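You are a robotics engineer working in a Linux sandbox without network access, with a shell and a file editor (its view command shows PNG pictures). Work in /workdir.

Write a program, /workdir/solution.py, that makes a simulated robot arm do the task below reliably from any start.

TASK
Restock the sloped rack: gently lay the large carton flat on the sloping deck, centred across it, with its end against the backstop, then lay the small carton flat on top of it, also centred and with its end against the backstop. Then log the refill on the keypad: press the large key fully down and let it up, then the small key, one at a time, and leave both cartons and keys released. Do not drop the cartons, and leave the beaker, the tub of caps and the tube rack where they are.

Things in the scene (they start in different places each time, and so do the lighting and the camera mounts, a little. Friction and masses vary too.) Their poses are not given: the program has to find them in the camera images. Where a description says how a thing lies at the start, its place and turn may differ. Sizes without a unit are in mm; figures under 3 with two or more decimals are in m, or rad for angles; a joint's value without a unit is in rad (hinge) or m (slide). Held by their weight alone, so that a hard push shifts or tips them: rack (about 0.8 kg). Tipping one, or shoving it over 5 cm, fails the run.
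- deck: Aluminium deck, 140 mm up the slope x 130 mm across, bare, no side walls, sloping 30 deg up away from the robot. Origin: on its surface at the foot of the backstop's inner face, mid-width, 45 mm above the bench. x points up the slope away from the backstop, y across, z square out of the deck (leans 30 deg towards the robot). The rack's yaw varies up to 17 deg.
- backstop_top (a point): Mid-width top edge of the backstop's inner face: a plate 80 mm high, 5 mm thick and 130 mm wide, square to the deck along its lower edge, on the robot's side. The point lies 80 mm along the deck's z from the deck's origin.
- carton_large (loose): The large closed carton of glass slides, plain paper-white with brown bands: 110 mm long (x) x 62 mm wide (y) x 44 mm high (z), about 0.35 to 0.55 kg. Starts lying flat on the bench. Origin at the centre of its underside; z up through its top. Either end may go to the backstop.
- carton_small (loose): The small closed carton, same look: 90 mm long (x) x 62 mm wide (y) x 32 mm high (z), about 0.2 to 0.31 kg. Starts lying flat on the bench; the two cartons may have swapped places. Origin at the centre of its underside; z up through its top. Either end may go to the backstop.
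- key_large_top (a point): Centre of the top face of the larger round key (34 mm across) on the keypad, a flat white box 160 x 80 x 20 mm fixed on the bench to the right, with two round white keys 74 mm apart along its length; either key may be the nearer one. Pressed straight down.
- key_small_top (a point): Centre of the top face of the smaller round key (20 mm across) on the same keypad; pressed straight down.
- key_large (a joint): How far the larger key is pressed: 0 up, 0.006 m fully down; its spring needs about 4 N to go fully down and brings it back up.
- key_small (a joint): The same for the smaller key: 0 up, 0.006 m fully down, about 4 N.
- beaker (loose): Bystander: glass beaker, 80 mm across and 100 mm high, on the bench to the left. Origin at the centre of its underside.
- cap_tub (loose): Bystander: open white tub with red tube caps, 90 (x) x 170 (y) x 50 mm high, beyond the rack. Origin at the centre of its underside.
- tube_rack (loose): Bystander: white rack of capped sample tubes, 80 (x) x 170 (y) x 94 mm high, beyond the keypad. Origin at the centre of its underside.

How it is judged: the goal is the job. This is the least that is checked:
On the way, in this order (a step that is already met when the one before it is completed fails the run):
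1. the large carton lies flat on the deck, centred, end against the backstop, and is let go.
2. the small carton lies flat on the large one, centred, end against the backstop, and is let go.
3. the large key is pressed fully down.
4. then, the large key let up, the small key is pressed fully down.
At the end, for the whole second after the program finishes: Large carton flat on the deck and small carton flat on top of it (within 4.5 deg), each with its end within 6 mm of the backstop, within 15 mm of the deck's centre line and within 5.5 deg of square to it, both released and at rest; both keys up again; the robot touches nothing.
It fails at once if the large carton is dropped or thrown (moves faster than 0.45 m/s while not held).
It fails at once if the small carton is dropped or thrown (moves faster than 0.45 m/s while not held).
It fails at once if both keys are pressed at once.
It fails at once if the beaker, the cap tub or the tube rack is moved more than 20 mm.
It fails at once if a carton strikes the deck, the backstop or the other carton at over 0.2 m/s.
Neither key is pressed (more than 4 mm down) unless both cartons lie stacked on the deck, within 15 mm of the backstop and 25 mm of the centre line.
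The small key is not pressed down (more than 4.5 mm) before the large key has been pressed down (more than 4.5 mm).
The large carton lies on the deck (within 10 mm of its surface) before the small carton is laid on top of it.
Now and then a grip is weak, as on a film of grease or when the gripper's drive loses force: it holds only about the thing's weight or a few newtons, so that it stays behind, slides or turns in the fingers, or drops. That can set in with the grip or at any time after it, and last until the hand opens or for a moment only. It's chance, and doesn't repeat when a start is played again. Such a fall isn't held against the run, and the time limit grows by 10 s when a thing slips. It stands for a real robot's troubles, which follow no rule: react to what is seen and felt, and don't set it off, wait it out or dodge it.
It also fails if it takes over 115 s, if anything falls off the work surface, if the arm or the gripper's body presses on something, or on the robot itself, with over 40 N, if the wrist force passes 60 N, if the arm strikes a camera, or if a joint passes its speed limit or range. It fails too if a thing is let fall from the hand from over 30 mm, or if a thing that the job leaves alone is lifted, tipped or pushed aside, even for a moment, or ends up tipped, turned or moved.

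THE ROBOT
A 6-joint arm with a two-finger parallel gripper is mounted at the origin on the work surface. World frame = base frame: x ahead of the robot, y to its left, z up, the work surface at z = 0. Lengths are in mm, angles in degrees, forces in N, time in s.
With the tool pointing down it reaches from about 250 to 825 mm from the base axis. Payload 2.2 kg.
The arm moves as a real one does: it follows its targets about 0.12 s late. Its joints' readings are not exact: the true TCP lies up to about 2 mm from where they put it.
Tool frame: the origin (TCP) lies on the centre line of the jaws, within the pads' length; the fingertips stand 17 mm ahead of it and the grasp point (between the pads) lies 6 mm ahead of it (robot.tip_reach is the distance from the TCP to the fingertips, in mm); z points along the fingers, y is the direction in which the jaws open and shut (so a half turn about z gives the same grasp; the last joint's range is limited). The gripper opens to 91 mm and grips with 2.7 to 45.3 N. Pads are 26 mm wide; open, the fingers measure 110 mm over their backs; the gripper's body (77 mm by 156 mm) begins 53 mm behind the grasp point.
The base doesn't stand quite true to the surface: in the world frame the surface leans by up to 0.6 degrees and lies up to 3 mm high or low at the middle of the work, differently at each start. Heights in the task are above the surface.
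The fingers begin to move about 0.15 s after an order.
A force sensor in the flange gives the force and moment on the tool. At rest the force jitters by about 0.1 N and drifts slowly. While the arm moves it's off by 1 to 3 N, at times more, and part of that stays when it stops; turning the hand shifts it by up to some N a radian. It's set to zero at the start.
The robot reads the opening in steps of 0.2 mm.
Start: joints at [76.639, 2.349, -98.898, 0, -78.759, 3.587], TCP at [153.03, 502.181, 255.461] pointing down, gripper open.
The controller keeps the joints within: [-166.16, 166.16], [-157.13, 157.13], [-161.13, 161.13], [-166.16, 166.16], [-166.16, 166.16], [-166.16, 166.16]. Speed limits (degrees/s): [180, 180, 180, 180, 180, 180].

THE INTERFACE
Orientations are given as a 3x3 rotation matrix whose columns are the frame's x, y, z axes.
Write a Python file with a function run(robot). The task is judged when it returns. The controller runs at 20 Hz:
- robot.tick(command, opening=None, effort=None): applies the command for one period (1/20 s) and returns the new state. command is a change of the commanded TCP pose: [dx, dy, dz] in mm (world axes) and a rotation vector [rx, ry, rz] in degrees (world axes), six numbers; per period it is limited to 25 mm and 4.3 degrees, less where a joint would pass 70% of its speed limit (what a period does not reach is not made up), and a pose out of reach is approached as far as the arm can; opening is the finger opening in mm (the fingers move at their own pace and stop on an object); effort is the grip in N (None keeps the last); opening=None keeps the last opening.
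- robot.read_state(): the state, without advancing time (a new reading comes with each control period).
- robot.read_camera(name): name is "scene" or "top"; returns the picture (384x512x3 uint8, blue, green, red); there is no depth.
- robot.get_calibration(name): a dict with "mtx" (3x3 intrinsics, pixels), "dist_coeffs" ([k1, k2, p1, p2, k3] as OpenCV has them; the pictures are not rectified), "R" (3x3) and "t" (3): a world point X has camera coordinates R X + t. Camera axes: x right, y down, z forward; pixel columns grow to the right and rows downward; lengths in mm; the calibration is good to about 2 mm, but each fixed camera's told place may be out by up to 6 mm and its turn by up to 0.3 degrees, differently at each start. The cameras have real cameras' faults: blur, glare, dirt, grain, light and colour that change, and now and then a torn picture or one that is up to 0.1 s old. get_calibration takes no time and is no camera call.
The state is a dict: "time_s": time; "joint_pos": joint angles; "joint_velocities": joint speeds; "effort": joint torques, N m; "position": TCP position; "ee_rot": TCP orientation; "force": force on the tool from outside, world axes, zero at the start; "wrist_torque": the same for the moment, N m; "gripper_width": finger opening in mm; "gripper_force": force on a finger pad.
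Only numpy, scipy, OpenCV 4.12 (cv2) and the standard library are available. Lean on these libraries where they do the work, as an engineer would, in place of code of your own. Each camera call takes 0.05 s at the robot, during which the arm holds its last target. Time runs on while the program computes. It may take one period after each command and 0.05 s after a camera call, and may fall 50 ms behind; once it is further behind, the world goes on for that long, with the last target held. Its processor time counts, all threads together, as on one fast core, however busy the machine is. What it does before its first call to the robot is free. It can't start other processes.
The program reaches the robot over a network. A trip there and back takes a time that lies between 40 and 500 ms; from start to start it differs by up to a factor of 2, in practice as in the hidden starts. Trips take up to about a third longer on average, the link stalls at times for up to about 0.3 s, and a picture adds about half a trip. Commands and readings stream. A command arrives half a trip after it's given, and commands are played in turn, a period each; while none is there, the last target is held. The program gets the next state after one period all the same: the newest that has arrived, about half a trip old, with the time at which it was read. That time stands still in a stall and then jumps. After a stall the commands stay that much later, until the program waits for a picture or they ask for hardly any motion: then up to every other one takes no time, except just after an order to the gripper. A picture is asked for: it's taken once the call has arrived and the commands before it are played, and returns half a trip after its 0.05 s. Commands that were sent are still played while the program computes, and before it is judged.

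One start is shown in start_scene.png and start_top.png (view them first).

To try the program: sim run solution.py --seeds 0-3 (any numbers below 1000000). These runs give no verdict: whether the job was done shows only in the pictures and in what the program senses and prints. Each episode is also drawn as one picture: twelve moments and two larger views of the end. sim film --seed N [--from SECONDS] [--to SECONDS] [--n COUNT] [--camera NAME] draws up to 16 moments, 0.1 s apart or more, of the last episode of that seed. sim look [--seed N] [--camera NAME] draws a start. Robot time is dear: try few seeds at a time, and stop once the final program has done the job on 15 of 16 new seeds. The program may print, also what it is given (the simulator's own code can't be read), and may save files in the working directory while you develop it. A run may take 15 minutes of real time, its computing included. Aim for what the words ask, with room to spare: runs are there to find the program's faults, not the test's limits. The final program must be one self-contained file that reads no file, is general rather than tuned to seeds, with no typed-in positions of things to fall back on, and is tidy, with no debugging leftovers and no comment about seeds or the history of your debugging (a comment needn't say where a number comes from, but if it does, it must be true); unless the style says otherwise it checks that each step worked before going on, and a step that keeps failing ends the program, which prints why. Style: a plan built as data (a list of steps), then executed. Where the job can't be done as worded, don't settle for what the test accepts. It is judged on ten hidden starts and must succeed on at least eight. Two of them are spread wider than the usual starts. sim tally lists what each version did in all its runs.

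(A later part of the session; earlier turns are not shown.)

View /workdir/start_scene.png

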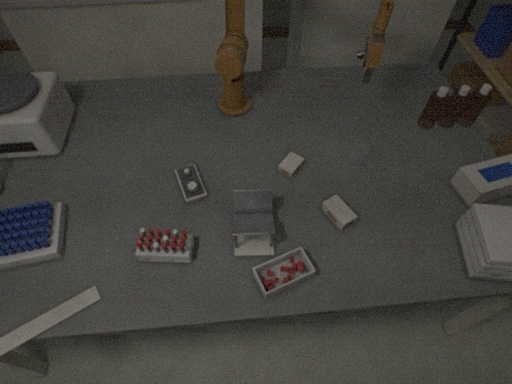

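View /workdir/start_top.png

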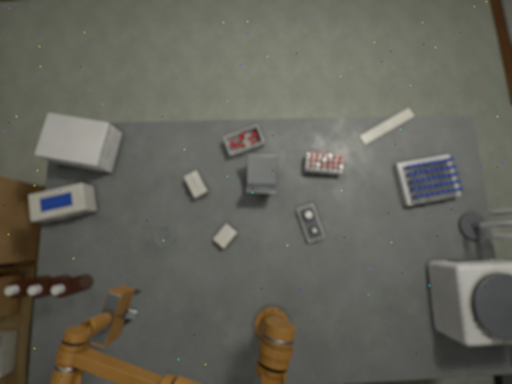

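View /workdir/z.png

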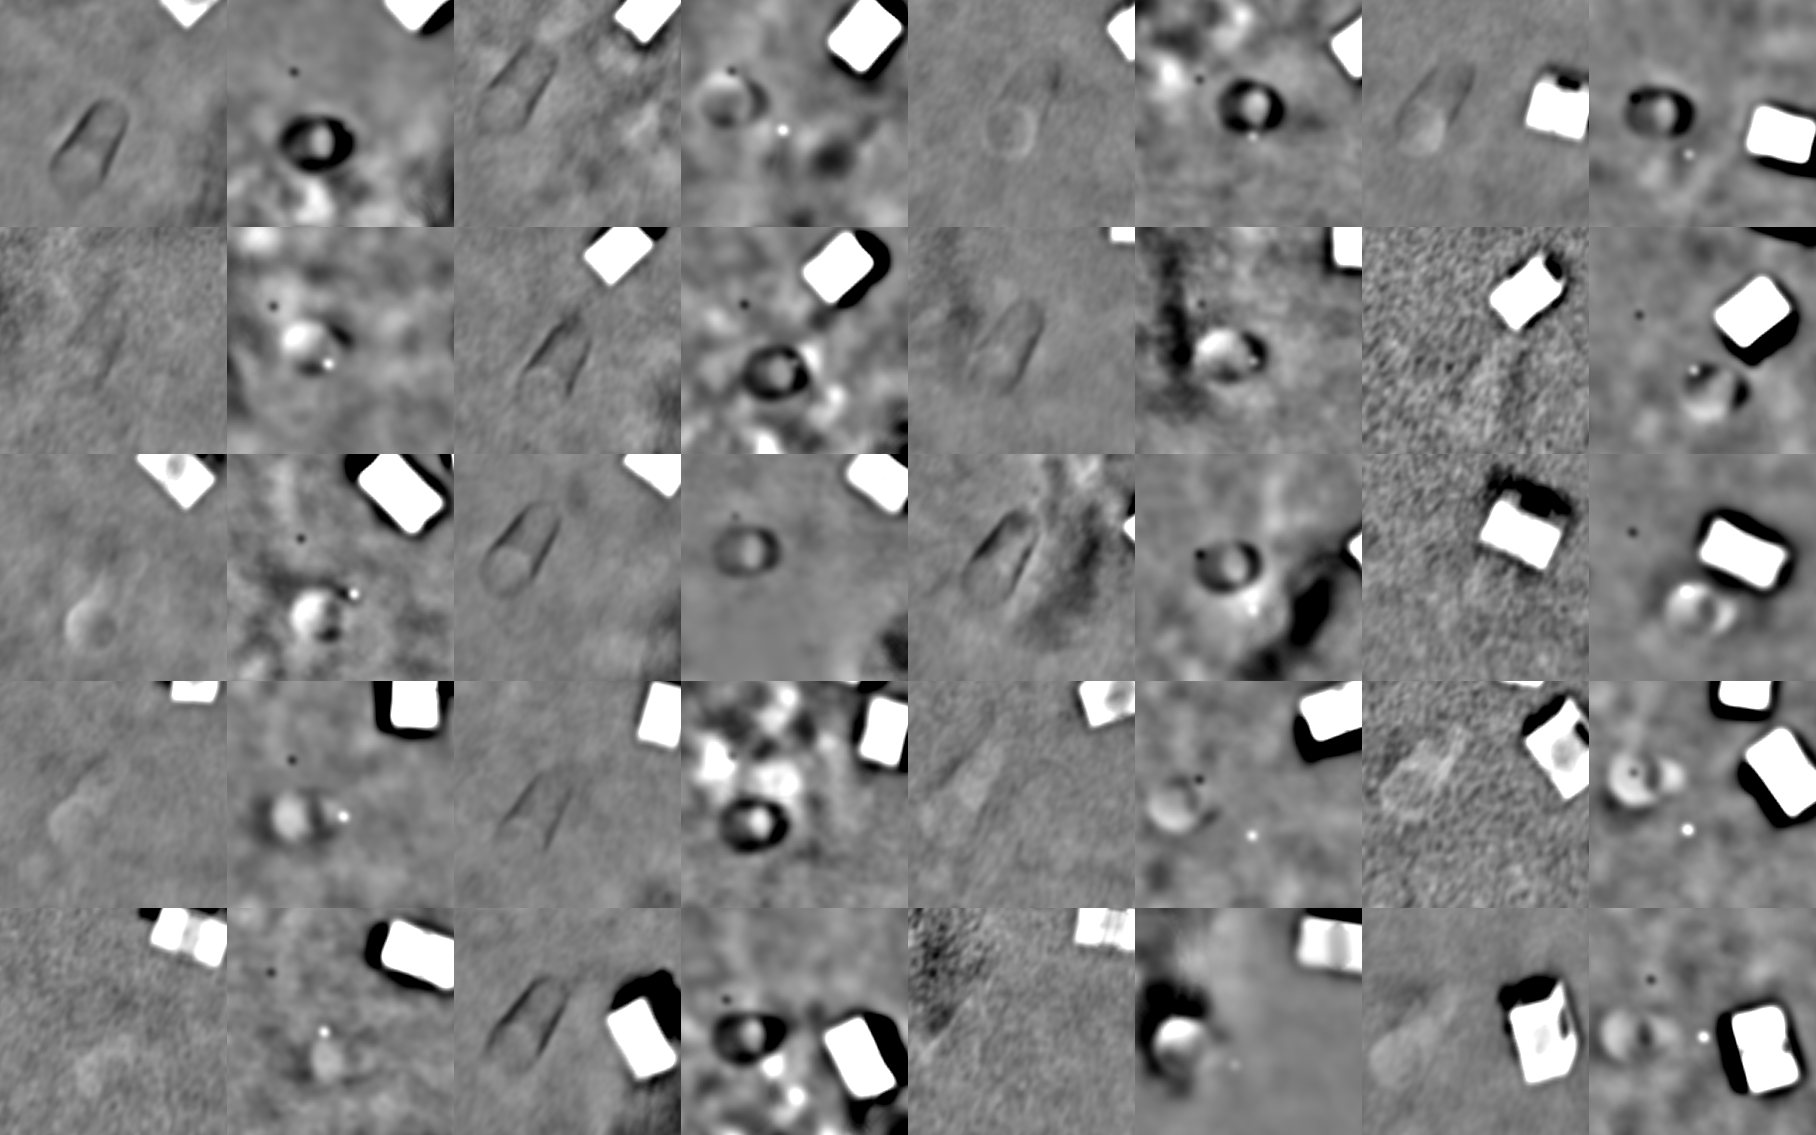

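```bash
cd /workdir; cat > arm.py <<'E'


# ---------------------------------------------------------------- arm

PERIOD = 0.05
TOOL_FLIP = np.diag([1.0, -1.0, -1.0])


class Arm:
    """Moves the hand. A hand pose has its origin between the fingertips and its z back along the fingers."""

    def __init__(self, robot):
        self.robot = robot
        self.state = robot.read_state()
        self.target = self.pose

    @property
    def pose(self):
        rot = np.asarray(self.state["ee_rot"])
        pose = frame(*(self.state["position"] + self.robot.tip_reach * rot[:, 2]))
        pose[:3, :3] = rot @ TOOL_FLIP
        return pose

    def tick(self, target=None, **gripper):
        target = self.target if target is None else target
        turn = Rotation.from_matrix(target[:3, :3] @ self.target[:3, :3].T).as_rotvec(degrees=True)
        self.state = self.robot.tick([*(target[:3, 3] - self.target[:3, 3]), *turn], **gripper)
        self.target = target

    def wait(self, seconds, **gripper):
        for _ in range(round(seconds / PERIOD)):
            self.tick(**gripper); gripper={}

    def move(self, goal, speed=200.0, turn_speed=60.0):
        def coords(p): return np.r_[p[:3,3],Rotation.from_matrix(p[:3,:3]).as_euler("ZYX",degrees=True)]
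        a,b=coords(self.target),coords(goal)
        T=max(np.linalg.norm((b-a)[:3])/speed,np.abs((b-a)[3:]).max()/turn_speed,0.4)
        n=int(np.ceil(T/PERIOD))
        for s in np.arange(1,n+1)/n: self.tick(frame(*(a+(b-a)*s*s*(3-2*s))))
E
cat > rec.py <<'E'

import pickle as _pk
class _Rec:
    def __init__(s,r): s.r=r;s.tip_reach=r.tip_reach;s.MotionError=r.MotionError;s.log=[];s.ims=[];s.marks=[]
    def tick(s,c,opening=None,effort=None):
        st=s.r.tick(c,opening=opening,effort=effort);s.log.append((list(c),opening,effort,st));return st
    def read_state(s):return s.r.read_state()
    def get_calibration(s,n):return s.r.get_calibration(n)
    def read_camera(s,n):
        im=s.r.read_camera(n);s.ims.append((len(s.log),n,im));return im
_run=run;_print=print
def run(robot):
    global print
    r=_Rec(robot);cal={n:robot.get_calibration(n) for n in('scene','top')};k=int(abs(cal['top']['t'][0])*1000)
    def print(*a):
        r.marks.append((len(r.log),' '.join(map(str,a))));_print('%.1f [%d]'%(r.log[-1][3]['time_s'] if r.log else 0,len(r.log)),*a)
    try:_run(r)
    finally:
        _pk.dump(dict(cal=cal,log=r.log,ims=r.ims,marks=r.marks),open('data/r_%d.pkl'%k,'wb'));_print('id',k)
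E
cat > go.sh <<'E'
#!/bin/bash
# usage: go.sh program seeds
sim run $1 --seeds $2 > o.txt; cat o.txt
python3 - <<'P'
import re,os
for s,k in re.findall(r'seed (\d+):.*?id (\d+)',open('o.txt').read(),re.S): os.rename(f'data/r_{k}.pkl',f'data/run{s}.pkl')
P
E
chmod +x go.sh
cat > e1.py <<'E'
def run(robot):
    arm=Arm(robot);V=[View(n,robot.get_calibration(n)) for n in CAMERAS]
    for v in V:v.load([robot.read_camera(v.name) for _ in range(3)])
    rack=search(V,rack_model(),np.arange(-28,29,4),8,1)[0].pose
    c=search(V,carton_model(CARTONS['large']),np.arange(-90,90,7.5),8,1)[0].pose
    deck=rack@DECK_IN_RACK
    print('seen',rack[:2,3],c[:2,3])
    arm.move(c@frame(z=120));arm.move(c@frame(z=16),80);arm.wait(1)
    print('close');arm.wait(1.5,opening=40,effort=40)
    print('lift');arm.move(c@frame(z=30),30);arm.wait(1)
    print('carry');arm.move(c@frame(z=170));arm.move(deck@frame(70,0,120));arm.wait(1)
    for _ in range(3):robot.read_camera('scene')
    robot.read_camera('top')
    arm.move(deck@frame(70,0,16+12),80);arm.wait(1)
    def probe(d,lim):
        f0=arm.state['force'];w=deck[:3,:3]@d
        for i in range(150):
            arm.tick(arm.target@frame(*(np.array(d)*.15)))
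            if -(arm.state['force']-f0)@w>lim:break
        print('hit');arm.wait(1)
    print('down');probe([0,0,-1],2)
    print('up');arm.move(arm.target@frame(z=3));arm.wait(1)
    print('back');probe([-1,0,0],1.5)
    print('relax');arm.wait(1.5,effort=3)
    print('down');probe([0,0,-1],5)
    print('open');arm.wait(1.5,opening=85)
    arm.move(arm.target@frame(z=90),80);arm.move(frame(330,330,200,30));arm.wait(.5)
    for n in CAMERAS*3:robot.read_camera(n)
E
cat > pl.py <<'E'
import pickle,sys,numpy as np
np.set_printoptions(suppress=True,linewidth=200,formatter={'float':lambda x:'%7.2f'%x})
d=pickle.load(open(f'data/run{sys.argv[1]}.pkl','rb'));a,b,st=map(int,sys.argv[2:5]);L=d['log']
cmd=np.cumsum([l[0][:3] for l in L],0)+L[0][3]['position']
for i in range(a,min(b,len(L))):
    for j,m in d['marks']:
        if j==i:print('---',m)
    if (i-a)%st:continue
    s=L[i][3];R=s['ee_rot']@np.diag([1,-1,-1]);R0=L[min(b,len(L))-1][3]['ee_rot']@np.diag([1,-1,-1]);p0=L[min(b,len(L))-1][3]['position']
    print(i,'%.2f'%s['time_s'],'c',(cmd[i]-p0)@R0,'p',(s['position']-p0)@R0,'F',s['force']@R,'M',(s['wrist_torque']@R*1000).round().astype(int),'w %.1f g %.1f'%(s['gripper_width'],s['gripper_force']))
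E
cat vis.py arm.py e1.py rec.py > exp.py; ./go.sh exp.py 0
```

```text
seed 0: ran (45.09 s, 0.54 s of it while the program computed)
  peaks (forces smoothed over 0.04 s; joint_speed as a share of its limit): {'wrist_N': 6.18, 'joint_speed': 0.27}
  printed:
    0.0 [0] seen [498.81624472  38.59780922] [570.97382119 330.25807636]
    7.4 [93] close
    8.9 [123] lift
    10.4 [153] carry
    17.3 [261] down
    21.8 [352] hit
    22.9 [372] up
    24.1 [400] back
    31.8 [550] hit
    32.8 [570] relax
    34.2 [600] down
    35.5 [625] hit
    36.5 [645] open
    id 36531
seed 0 drawn, picture: /workdir/pics/film_21_0.png
1 run
```

```bash
cd /workdir; python3 pl.py 0 0 92 10; python3 pl.py 0 92 153 2;python3 pl.py 0 153 261 8;  python3 pl.py 0 261 680 4
```

View /workdir/pics/film_21_0.png

```text
--- seen [498.81624472  38.59780922] [570.97382119 330.25807636]
0 2.79 c [-413.91 -179.14  221.49] p [-414.46 -179.38  221.65] F [   0.33   -0.02   -0.01] M [-1 -5  1] w 91.4 g 0.0
10 3.27 c [-356.95 -154.54  205.22] p [-408.93 -176.05  221.59] F [   0.45    0.06    0.83] M [ 31 -25   0] w 91.4 g 0.0
20 3.79 c [-240.08 -104.09  171.85] p [-328.28 -140.79  201.33] F [   0.56   -4.66    0.65] M [-127  -32  -16] w 91.4 g 0.0
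30 4.28 c [-111.22  -48.45  135.05] p [-204.77  -92.67  160.65] F [   6.03   -8.39    0.15] M [-288 -215  -79] w 91.4 g 0.0
40 4.78 c [ -18.31   -8.34  108.52] p [ -81.90  -39.41  125.48] F [  12.14  -10.26   -0.63] M [-321 -436 -139] w 91.4 g 0.0
50 5.29 c [   0.22   -0.33   96.60] p [  -6.55   -6.51  103.71] F [  16.99   -7.86   -0.54] M [-269 -584 -162] w 91.4 g 0.0
60 5.79 c [   0.12   -0.33   45.24] p [   0.74    3.92   90.15] F [  17.44   -7.72    1.50] M [-240 -576 -170] w 91.4 g 0.0
70 6.28 c [   0.04   -0.32    0.98] p [   0.10    0.12   30.32] F [  15.41   -8.57    0.18] M [-269 -569 -166] w 91.4 g 0.0
80 6.78 c [   0.03   -0.32   -0.77] p [  -0.01   -0.09   -0.01] F [  15.93   -7.38    0.11] M [-265 -575 -166] w 91.4 g 0.0
90 7.26 c [   0.03   -0.32   -0.77] p [   0.00    0.00    0.00] F [  16.01   -7.63    0.11] M [-264 -570 -170] w 91.4 g 0.0
92 7.38 c [   0.05   -0.13  -14.57] p [   0.02    0.19  -13.79] F [  16.50   -7.45    0.07] M [-261 -567 -168] w 91.4 g 0.0
--- close
94 7.49 c [   0.05   -0.13  -14.57] p [   0.02    0.19  -13.79] F [  16.02   -7.33    0.05] M [-265 -568 -164] w 91.4 g 0.0
96 7.57 c [   0.05   -0.13  -14.57] p [   0.02    0.19  -13.79] F [  16.17   -7.40    0.21] M [-262 -572 -167] w 91.4 g 0.0
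98 7.69 c [   0.05   -0.13  -14.57] p [   0.02    0.19  -13.80] F [  16.21   -6.81   -0.00] M [-260 -568 -165] w 91.4 g 0.0
100 7.77 c [   0.05   -0.13  -14.57] p [   0.02    0.19  -13.79] F [  16.25   -7.34    0.05] M [-265 -571 -164] w 91.4 g 0.0
102 7.88 c [   0.05   -0.13  -14.57] p [   0.02    0.19  -13.80] F [  16.40   -7.77    0.10] M [-266 -572 -171] w 84.4 g 0.0
104 7.97 c [   0.05   -0.13  -14.57] p [   0.02    0.19  -13.80] F [  16.01   -7.54   -0.08] M [-260 -570 -169] w 74.8 g 0.0
106 8.09 c [   0.05   -0.13  -14.57] p [   0.00    0.06  -13.81] F [  15.56  -12.90    1.85] M [-701 -572 -158] w 62.0 g 3.6
108 8.18 c [   0.05   -0.13  -14.57] p [   0.03    0.15  -13.80] F [  16.42   -8.14    0.37] M [-399 -591 -180] w 61.7 g 40.0
110 8.29 c [   0.05   -0.13  -14.57] p [   0.02    0.15  -13.81] F [  16.08   -7.95    0.15] M [-399 -584 -176] w 61.7 g 40.0
112 8.39 c [   0.05   -0.13  -14.57] p [   0.03    0.15  -13.80] F [  16.26   -8.32    0.36] M [-397 -582 -177] w 61.7 g 40.0
114 8.49 c [   0.05   -0.13  -14.57] p [   0.02    0.15  -13.80] F [  16.45   -7.92    0.11] M [-401 -579 -178] w 61.7 g 40.0
116 8.57 c [   0.05   -0.13  -14.57] p [   0.03    0.15  -13.80] F [  16.30   -8.21    0.33] M [-393 -583 -173] w 61.7 g 40.0
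118 8.68 c [   0.05   -0.13  -14.57] p [   0.03    0.15  -13.80] F [  16.06   -8.11    0.21] M [-398 -583 -177] w 61.7 g 40.0
120 8.79 c [   0.05   -0.13  -14.57] p [   0.02    0.15  -13.81] F [  16.27   -8.00    0.31] M [-405 -577 -170] w 61.7 g 40.0
122 8.87 c [   0.05   -0.13  -14.57] p [   0.03    0.15  -13.80] F [  16.13   -8.09    0.22] M [-396 -579 -174] w 61.7 g 40.0
--- lift
124 8.98 c [   0.06   -0.13  -13.11] p [   0.03    0.15  -13.80] F [  16.14   -8.29    0.53] M [-403 -584 -174] w 61.7 g 40.0
126 9.08 c [   0.06   -0.14   -9.64] p [   0.03    0.15  -13.80] F [  15.97   -8.16    0.34] M [-404 -574 -184] w 61.7 g 40.0
128 9.19 c [   0.07   -0.14   -5.49] p [   0.02    0.15  -13.80] F [  16.19   -8.35    0.46] M [-400 -578 -183] w 61.7 g 40.0
130 9.29 c [   0.08   -0.14   -2.02] p [   0.02    0.15  -13.80] F [  16.41   -7.90    0.07] M [-402 -586 -172] w 61.7 g 40.0
132 9.39 c [   0.08   -0.14   -0.57] p [   0.03    0.15  -13.80] F [  16.06   -7.43   -1.66] M [-300 -622 -179] w 61.7 g 40.0
134 9.45 c [   0.08   -0.14   -0.57] p [  -0.17   -0.67  -13.18] F [  16.18   -7.19   -4.52] M [-250 -555 -173] w 61.7 g 40.0
136 9.59 c [   0.08   -0.14   -0.57] p [  -0.43   -2.07   -7.62] F [  16.99   -7.03   -4.14] M [-259 -554 -171] w 61.7 g 40.0
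138 9.68 c [   0.08   -0.14   -0.57] p [  -0.48   -2.33   -4.49] F [  16.97   -7.90   -3.96] M [-277 -569 -180] w 61.7 g 40.0
140 9.78 c [   0.08   -0.14   -0.57] p [  -0.50   -2.44   -2.73] F [  16.46   -7.60   -4.79] M [-261 -561 -178] w 61.7 g 40.0
142 9.89 c [   0.08   -0.14   -0.57] p [  -0.52   -2.56   -2.49] F [  16.47   -7.91   -4.82] M [-265 -568 -178] w 61.7 g 40.0
144 9.97 c [   0.08   -0.14   -0.57] p [  -0.46   -2.25   -2.10] F [  15.86   -8.07   -4.75] M [-295 -568 -175] w 61.7 g 40.0
146 10.08 c [   0.08   -0.14   -0.57] p [  -0.20   -0.97   -1.01] F [  16.09   -6.97   -4.81] M [-259 -548 -168] w 61.7 g 40.0
148 10.18 c [   0.08   -0.14   -0.57] p [  -0.08   -0.40   -0.52] F [  16.27   -7.20   -4.90] M [-260 -562 -174] w 61.7 g 40.0
150 10.28 c [   0.08   -0.14   -0.57] p [  -0.04   -0.17   -0.32] F [  16.37   -7.08   -4.73] M [-266 -553 -167] w 61.7 g 40.0
152 10.39 c [   0.08   -0.14   -0.57] p [   0.00    0.00    0.00] F [  16.29   -7.14   -5.13] M [-248 -562 -163] w 61.7 g 40.0
--- carry
153 10.43 c [ -88.28  299.83  -33.06] p [ -88.91  300.02  -34.20] F [  16.57   -7.44   -4.81] M [-267 -561 -171] w 61.7 g 40.0
161 10.82 c [ -39.58  299.81   51.00] p [ -86.69  299.35  -29.23] F [  17.09   -8.55   -6.62] M [-271 -557 -175] w 61.7 g 40.0
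169 11.24 c [ -18.63  291.92   86.45] p [ -32.68  300.57   61.78] F [  15.55   -6.88   -4.05] M [-276 -555 -168] w 61.7 g 40.0
177 11.62 c [ -13.67  213.25   87.79] p [ -16.32  291.75   90.49] F [  15.83   -7.68   -3.43] M [-192 -491 -171] w 61.7 g 40.0
185 12.04 c [  -6.53   99.75   89.71] p [ -11.29  204.11   91.01] F [  13.82   -8.48   -5.89] M [-265 -247 -147] w 61.7 g 40.0
193 12.43 c [  -1.08   13.35   91.18] p [  -4.07   92.54   92.99] F [  10.70   -8.64   -3.89] M [-334   65 -135] w 61.7 g 40.0
201 12.83 c [  -0.22   -0.36   91.41] p [   0.55   10.62   94.43] F [   9.27   -9.93   -3.47] M [-418  301 -127] w 61.7 g 40.0
209 13.23 c [  -0.22   -0.36   91.41] p [   0.93    0.47   93.10] F [   9.60   -8.88   -4.60] M [-319  330 -130] w 61.7 g 40.0
217 13.62 c [  -0.22   -0.36   91.41] p [   0.42    0.30   92.61] F [   9.47   -8.97   -4.27] M [-317  339 -130] w 61.7 g 40.0
225 15.55 c [  -0.26   -0.36   65.76] p [   0.48    0.11   91.43] F [   9.33   -9.70   -4.47] M [-312  335 -126] w 61.7 g 40.0
233 15.97 c [  -0.33   -0.35   19.79] p [   0.30    0.02   60.18] F [   9.25   -8.54   -4.60] M [-314  323 -127] w 61.7 g 40.0
241 16.36 c [  -0.36   -0.35   -0.59] p [  -5.69   -2.32   13.65] F [   9.62  -10.04   -5.36] M [-359  399 -125] w 61.7 g 40.0
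249 16.77 c [  -0.36   -0.35   -0.59] p [  -0.47   -0.18   -0.18] F [   9.05   -9.43   -4.35] M [-317  343 -121] w 61.7 g 40.0
257 17.15 c [  -0.36   -0.35   -0.59] p [  -0.04   -0.01   -0.01] F [   8.97   -9.63   -4.46] M [-327  343 -122] w 61.7 g 40.0
--- down
261 17.37 c [  21.82   -0.51   13.51] p [  22.18   -0.16   14.24] F [   9.13   -9.24   -4.53] M [-329  345 -124] w 61.7 g 40.0
265 17.56 c [  21.82   -0.51   12.91] p [  22.20   -0.16   14.25] F [   9.17   -9.53   -4.48] M [-331  349 -126] w 61.7 g 40.0
269 17.75 c [  21.82   -0.51   12.31] p [  22.26   -0.13   14.27] F [   9.15   -9.22   -4.63] M [-335  354 -119] w 61.7 g 40.0
273 17.96 c [  21.82   -0.51   11.71] p [  22.58    0.16   14.05] F [   9.28   -9.07   -4.45] M [-333  336 -124] w 61.7 g 40.0
277 18.17 c [  21.82   -0.51   11.11] p [  22.01   -0.23   12.86] F [   9.48   -8.86   -4.58] M [-319  337 -124] w 61.7 g 40.0
281 18.36 c [  21.82   -0.51   10.51] p [  21.92   -0.37   12.17] F [   9.21   -9.30   -4.38] M [-352  398 -125] w 61.7 g 40.0
285 18.54 c [  21.81   -0.51    9.91] p [  22.74    0.06   11.93] F [   9.58   -9.26   -4.16] M [-323  332 -125] w 61.7 g 40.0
289 18.75 c [  21.81   -0.52    9.31] p [  22.55   -0.05   11.23] F [   9.51   -9.27   -4.43] M [-328  340 -124] w 61.7 g 40.0
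293 18.97 c [  21.81   -0.52    8.71] p [  22.34   -0.12   10.50] F [   9.14   -9.04   -4.32] M [-331  338 -127] w 61.7 g 40.0
297 19.17 c [  21.81   -0.52    8.11] p [  22.16   -0.18    9.84] F [   9.83   -9.00   -4.54] M [-322  330 -129] w 61.7 g 40.0
301 19.34 c [  21.81   -0.52    7.51] p [  22.00   -0.24    9.25] F [   9.26   -9.12   -4.73] M [-328  343 -120] w 61.7 g 40.0
305 19.54 c [  21.81   -0.52    6.91] p [  21.82   -0.31    8.59] F [   9.69   -9.43   -4.29] M [-325  332 -124] w 61.7 g 40.0
309 19.76 c [  21.81   -0.52    6.31] p [  22.60   -0.03    8.24] F [   9.45   -9.00   -4.57] M [-308  320 -126] w 61.7 g 40.0
313 19.97 c [  21.80   -0.52    5.71] p [  22.55   -0.03    7.59] F [   9.98   -9.37   -4.26] M [-318  336 -120] w 61.7 g 40.0
317 20.17 c [  21.80   -0.52    5.11] p [  22.35   -0.10    6.91] F [   9.56   -9.13   -4.13] M [-321  333 -129] w 61.7 g 40.0
321 20.36 c [  21.80   -0.52    4.51] p [  22.17   -0.17    6.27] F [   9.28   -8.95   -4.20] M [-327  339 -123] w 61.7 g 40.0
325 20.56 c [  21.80   -0.52    3.91] p [  21.99   -0.24    5.60] F [   9.73   -9.15   -4.48] M [-322  328 -124] w 61.7 g 40.0
329 20.75 c [  21.80   -0.52    3.31] p [  21.80   -0.31    4.96] F [   9.71   -9.16   -4.42] M [-324  331 -125] w 61.7 g 40.0
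333 20.96 c [  21.80   -0.52    2.71] p [  22.70    0.04    4.66] F [   9.88   -9.07   -4.42] M [-307  309 -126] w 61.7 g 40.0
337 21.15 c [  21.80   -0.52    2.11] p [  22.54   -0.03    4.03] F [   9.57   -8.84   -4.52] M [-327  342 -130] w 61.7 g 40.0
341 21.35 c [  21.80   -0.52    1.51] p [  22.34   -0.11    3.36] F [   9.46   -9.31   -4.24] M [-316  336 -124] w 61.7 g 40.0
345 21.54 c [  21.79   -0.52    0.91] p [  22.15   -0.18    2.72] F [   9.38   -9.11   -4.04] M [-319  341 -120] w 61.7 g 40.0
349 21.77 c [  21.79   -0.52    0.31] p [  21.93   -0.26    1.96] F [   9.74   -8.41   -4.28] M [-312  342 -124] w 61.7 g 40.0
--- hit
353 21.96 c [  21.79   -0.52    0.01] p [  22.27   -0.10    1.67] F [   9.09   -8.66   -2.48] M [-340  348 -135] w 61.7 g 40.0
357 22.15 c [  21.79   -0.52    0.01] p [  23.01    0.16    1.32] F [   8.82   -9.19    0.31] M [-412  290 -111] w 61.7 g 40.0
361 22.35 c [  21.79   -0.52    0.01] p [  23.22    0.18    1.18] F [   9.60   -8.86    1.79] M [-453  209  -62] w 61.7 g 40.0
365 22.56 c [  21.79   -0.52    0.01] p [  23.23    0.18    1.17] F [  10.39   -9.57    2.88] M [-471  135  -49] w 61.7 g 40.0
369 22.77 c [  21.79   -0.52    0.01] p [  23.25    0.19    1.15] F [  10.65   -9.49    4.18] M [-483   76  -46] w 61.7 g 40.0
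--- up
373 22.95 c [  21.79   -0.52    0.47] p [  23.26    0.19    1.14] F [  10.89   -9.39    4.87] M [-505   18  -50] w 61.7 g 40.0
377 23.16 c [  21.80   -0.52    2.54] p [  23.27    0.19    1.13] F [  11.03   -9.56    6.06] M [-516  -35  -46] w 61.7 g 40.0
381 23.36 c [  21.80   -0.52    3.01] p [  23.27    0.19    1.13] F [  11.38   -9.57    5.70] M [-522  -36  -46] w 61.7 g 40.0
385 23.56 c [  21.80   -0.52    3.01] p [  23.16    0.13    1.17] F [   9.74   -8.84   -3.57] M [-301  274 -112] w 61.7 g 40.0
389 23.76 c [  21.80   -0.52    3.01] p [  23.26   -0.38    2.46] F [   9.50   -9.06   -4.48] M [-326  339 -120] w 61.7 g 40.0
393 23.96 c [  21.80   -0.52    3.01] p [  23.98   -0.46    3.67] F [   9.78   -8.73   -4.95] M [-326  346 -118] w 61.7 g 40.0
397 24.06 c [  21.80   -0.52    3.01] p [  24.10   -0.50    3.91] F [   9.15   -9.22   -4.93] M [-335  344 -128] w 61.7 g 40.0
--- back
401 24.35 c [  21.50   -0.52    3.01] p [  22.48   -0.39    3.64] F [   9.71   -9.17   -4.78] M [-335  335 -128] w 61.7 g 40.0
405 24.56 c [  20.90   -0.52    3.01] p [  22.40   -0.07    3.73] F [   9.53   -9.29   -4.60] M [-327  329 -124] w 61.7 g 40.0
409 24.77 c [  20.30   -0.52    3.01] p [  22.27   -0.10    3.89] F [   9.41   -9.50   -4.48] M [-328  331 -129] w 61.7 g 40.0
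413 24.97 c [  19.70   -0.52    3.01] p [  20.72   -0.42    3.59] F [   9.39   -9.02   -4.20] M [-331  338 -125] w 61.7 g 40.0
417 25.17 c [  19.10   -0.52    3.01] p [  20.12   -0.39    3.66] F [   9.50   -9.22   -4.79] M [-329  329 -129] w 61.7 g 40.0
421 25.33 c [  18.50   -0.52    3.01] p [  19.48   -0.41    3.65] F [   9.32   -9.19   -4.64] M [-326  335 -134] w 61.7 g 40.0
425 25.54 c [  17.90   -0.52    3.01] p [  18.96   -0.58    3.68] F [   9.81   -9.19   -4.42] M [-324  325 -130] w 61.7 g 40.0
429 25.76 c [  17.30   -0.51    3.02] p [  18.70   -0.33    3.71] F [   9.82   -8.99   -4.14] M [-326  325 -134] w 61.7 g 40.0
433 25.97 c [  16.70   -0.51    3.02] p [  18.22   -0.23    3.71] F [   9.70   -9.36   -3.88] M [-321  326 -124] w 61.7 g 40.0
437 26.16 c [  16.10   -0.51    3.02] p [  17.71   -0.19    3.72] F [   9.71   -9.56   -4.80] M [-328  324 -130] w 61.7 g 40.0
441 26.35 c [  15.50   -0.51    3.02] p [  17.17   -0.17    3.72] F [   9.92   -9.36   -4.47] M [-333  333 -128] w 61.7 g 40.0
445 26.56 c [  14.90   -0.51    3.02] p [  16.56   -0.16    3.72] F [   9.47   -8.69   -4.49] M [-332  327 -130] w 61.7 g 40.0
449 26.73 c [  14.30   -0.51    3.02] p [  16.03   -0.15    3.72] F [   9.62   -9.51   -4.49] M [-333  338 -126] w 61.7 g 40.0
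453 26.92 c [  13.70   -0.51    3.02] p [  15.49   -0.15    3.72] F [   9.62   -9.40   -4.61] M [-336  332 -129] w 61.7 g 40.0
457 27.16 c [  13.10   -0.51    3.02] p [  14.76   -0.15    3.73] F [   9.63   -9.57   -4.68] M [-332  332 -125] w 61.7 g 40.0
461 27.36 c [  12.50   -0.51    3.03] p [  14.36   -0.14    3.73] F [   9.55   -9.23   -4.62] M [-328  323 -128] w 61.7 g 40.0
465 27.56 c [  11.90   -0.51    3.03] p [  13.82   -0.15    3.73] F [   9.75   -9.41   -4.76] M [-323  325 -127] w 61.7 g 40.0
469 27.74 c [  11.30   -0.51    3.03] p [  13.26   -0.15    3.73] F [   9.60   -9.37   -4.62] M [-328  340 -126] w 61.7 g 40.0
473 27.97 c [  10.70   -0.51    3.03] p [  12.59   -0.15    3.73] F [   9.29   -9.53   -4.62] M [-326  330 -126] w 61.7 g 40.0
477 28.16 c [  10.10   -0.51    3.03] p [  12.01   -0.15    3.73] F [   9.65   -9.13   -4.56] M [-326  335 -124] w 61.7 g 40.0
481 28.36 c [   9.50   -0.51    3.03] p [  11.41   -0.15    3.74] F [   9.86   -8.94   -4.35] M [-324  334 -127] w 61.7 g 40.0
485 28.42 c [   8.90   -0.51    3.03] p [  11.24   -0.15    3.74] F [   9.44   -9.08   -3.77] M [-325  333 -126] w 61.7 g 40.0
489 28.77 c [   8.30   -0.51    3.04] p [  10.19   -0.15    3.74] F [   9.69   -9.34   -4.57] M [-318  324 -126] w 61.7 g 40.0
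493 28.94 c [   7.70   -0.51    3.04] p [   9.78   -0.14    3.74] F [  10.02   -8.82   -4.42] M [-318  325 -129] w 61.7 g 40.0
497 29.15 c [   7.10   -0.51    3.04] p [   9.16   -0.15    3.74] F [   9.98   -9.28   -4.74] M [-329  329 -125] w 61.7 g 40.0
501 29.36 c [   6.50   -0.51    3.04] p [   8.54   -0.15    3.74] F [   9.86   -9.34   -4.55] M [-329  333 -125] w 61.7 g 40.0
505 29.56 c [   5.90   -0.51    3.04] p [   7.94   -0.14    3.74] F [   9.36   -9.06   -4.67] M [-326  333 -124] w 61.7 g 40.0
509 29.75 c [   5.30   -0.51    3.04] p [   7.36   -0.15    3.74] F [   9.81   -8.66   -4.66] M [-327  326 -129] w 61.7 g 40.0
513 29.94 c [   4.70   -0.51    3.04] p [   6.79   -0.15    3.74] F [   9.56   -8.83   -4.80] M [-323  335 -122] w 61.7 g 40.0
517 30.15 c [   4.10   -0.51    3.05] p [   6.16   -0.15    3.75] F [   9.66   -9.44   -4.22] M [-322  330 -129] w 61.7 g 40.0
521 30.34 c [   3.50   -0.51    3.05] p [   5.59   -0.14    3.75] F [   9.89   -8.97   -4.58] M [-324  328 -121] w 61.7 g 40.0
525 30.54 c [   2.90   -0.51    3.05] p [   4.99   -0.15    3.75] F [  10.05   -9.13   -4.53] M [-325  330 -129] w 61.7 g 40.0
529 30.75 c [   2.30   -0.51    3.05] p [   4.37   -0.14    3.75] F [   9.61   -8.97   -4.23] M [-321  325 -123] w 61.7 g 40.0
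533 30.96 c [   1.70   -0.51    3.05] p [   3.74   -0.14    3.75] F [  10.05   -9.49   -3.98] M [-324  328 -130] w 61.7 g 40.0
537 31.16 c [   1.10   -0.51    3.05] p [   3.14   -0.14    3.75] F [   9.76   -8.82   -4.47] M [-323  321 -132] w 61.7 g 40.0
541 31.37 c [   0.50   -0.51    3.05] p [   2.51   -0.14    3.75] F [   9.84   -9.24   -4.45] M [-325  328 -125] w 61.7 g 40.0
545 31.57 c [  -0.10   -0.51    3.05] p [   1.91   -0.14    3.76] F [  10.13   -9.35   -4.20] M [-324  325 -132] w 61.7 g 40.0
549 31.75 c [  -0.70   -0.50    3.06] p [   1.36   -0.14    3.76] F [   9.56   -8.84   -4.34] M [-325  325 -132] w 61.7 g 40.0
--- hit
553 31.82 c [  -0.70   -0.50    3.06] p [   1.16   -0.14    3.76] F [  10.25   -9.02   -4.40] M [-324  324 -131] w 61.7 g 40.0
557 32.16 c [  -0.70   -0.50    3.06] p [   0.14   -0.14    3.76] F [  10.02   -8.95   -4.02] M [-328  322 -134] w 61.7 g 40.0
561 32.35 c [  -0.70   -0.50    3.06] p [  -0.29   -0.15    3.76] F [   9.29   -9.09   -4.41] M [-318  326 -128] w 61.7 g 40.0
565 32.56 c [  -0.70   -0.50    3.06] p [  -0.29   -0.14    3.76] F [   9.97   -8.98   -4.49] M [-327  331 -129] w 61.7 g 40.0
569 32.75 c [  -0.70   -0.50    3.06] p [  -0.29   -0.14    3.76] F [  10.13   -9.19   -4.48] M [-324  329 -128] w 61.7 g 40.0
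--- relax
573 32.95 c [  -0.70   -0.50    3.06] p [  -0.29   -0.14    3.76] F [   9.99   -8.95   -4.72] M [-322  324 -126] w 61.7 g 40.0
577 33.14 c [  -0.70   -0.50    3.06] p [  -0.27   -0.13    3.76] F [  10.05   -8.98   -4.57] M [-320  291 -134] w 62.0 g 3.0
581 33.36 c [  -0.70   -0.50    3.06] p [  -0.27   -0.13    3.76] F [  10.04   -9.17   -4.48] M [-321  292 -135] w 62.0 g 3.0
585 33.54 c [  -0.70   -0.50    3.06] p [  -0.27   -0.13    3.76] F [   9.74   -9.01   -4.43] M [-317  293 -129] w 62.0 g 3.0
589 33.77 c [  -0.70   -0.50    3.06] p [  -0.27   -0.13    3.76] F [  10.03   -9.04   -4.50] M [-318  291 -137] w 62.0 g 3.0
593 33.93 c [  -0.70   -0.50    3.06] p [  -0.27   -0.13    3.76] F [   9.54   -9.12   -4.32] M [-322  286 -133] w 62.0 g 3.0
597 34.16 c [  -0.70   -0.50    3.06] p [  -0.27   -0.13    3.76] F [  10.10   -9.26   -4.07] M [-320  294 -131] w 62.0 g 3.0
--- down
601 34.35 c [  -0.70   -0.51    2.76] p [  -0.27   -0.13    3.76] F [  10.27   -9.01   -4.54] M [-317  291 -130] w 62.0 g 3.0
605 34.56 c [  -0.70   -0.51    2.16] p [  -0.27   -0.13    3.76] F [   9.60   -8.88   -4.79] M [-320  294 -132] w 62.0 g 3.0
609 34.76 c [  -0.70   -0.51    1.56] p [  -0.14    0.06    3.76] F [  10.25   -8.75   -4.48] M [-311  333 -129] w 62.0 g 3.0
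613 34.96 c [  -0.71   -0.51    0.96] p [   0.33    0.32    3.80] F [   9.91   -9.61   -4.66] M [-326  333 -129] w 62.0 g 3.0
617 35.17 c [  -0.71   -0.51    0.36] p [   0.12    0.46    3.21] F [   9.38   -9.17   -4.66] M [-325  337 -125] w 62.0 g 3.0
621 35.36 c [  -0.71   -0.51   -0.24] p [  -0.35    0.69    2.00] F [  12.70   -9.68   -3.33] M [-372 -226 -192] w 62.0 g 3.0
--- hit
625 35.55 c [  -0.71   -0.51   -0.69] p [  -0.61    0.74    1.43] F [  12.35   -9.98    5.36] M [-431 -204 -166] w 62.0 g 3.0
629 35.75 c [  -0.71   -0.51   -0.69] p [  -0.77    0.74    0.79] F [  12.71   -9.48    5.00] M [-316 -288 -143] w 62.0 g 3.0
633 35.96 c [  -0.71   -0.51   -0.69] p [  -0.87    0.74    0.38] F [  12.60   -8.97    5.41] M [-246 -260 -156] w 62.0 g 3.0
637 36.16 c [  -0.71   -0.51   -0.69] p [  -0.87    0.74    0.38] F [  12.58   -9.18    5.60] M [-249 -254 -155] w 62.0 g 3.0
641 36.37 c [  -0.71   -0.51   -0.69] p [  -0.87    0.74    0.38] F [  12.80   -9.04    5.52] M [-247 -254 -157] w 62.0 g 3.0
--- open
645 36.56 c [  -0.71   -0.51   -0.69] p [  -0.87    0.74    0.38] F [  12.78   -9.05    5.20] M [-240 -258 -155] w 62.0 g 3.0
649 36.75 c [  -0.71   -0.51   -0.69] p [  -0.87    0.74    0.38] F [  12.68   -9.46    5.68] M [-243 -252 -157] w 62.0 g 3.0
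653 36.95 c [  -0.71   -0.51   -0.69] p [  -1.17    0.58    0.17] F [  11.67   -8.80   -0.38] M [-338  -36 -122] w 63.7 g 0.0
657 37.13 c [  -0.71   -0.51   -0.69] p [  -1.36   -0.06   -0.34] F [  11.82   -9.35   -0.69] M [-323  -98 -125] w 81.8 g 0.0
661 37.37 c [  -0.71   -0.51   -0.69] p [  -1.28   -0.43   -0.43] F [  11.87   -9.27   -0.13] M [-334  -90 -125] w 85.0 g 0.0
665 37.55 c [  -0.71   -0.51   -0.69] p [  -1.26   -0.49   -0.44] F [  12.13   -9.39   -0.67] M [-333  -93 -129] w 85.0 g 0.0
669 37.76 c [  -0.71   -0.51   -0.69] p [  -1.26   -0.50   -0.44] F [  11.97   -9.34   -0.44] M [-332  -93 -131] w 85.0 g 0.0
673 37.97 c [  -0.71   -0.51   -0.69] p [  -0.15   -0.06   -0.05] F [  11.58   -9.42   -0.48] M [-327  -83 -121] w 85.0 g 0.0
677 38.15 c [  -0.70   -0.50    3.50] p [   0.00    0.00    0.00] F [  11.69   -9.35   -0.46] M [-332  -80 -123] w 85.0 g 0.0
```

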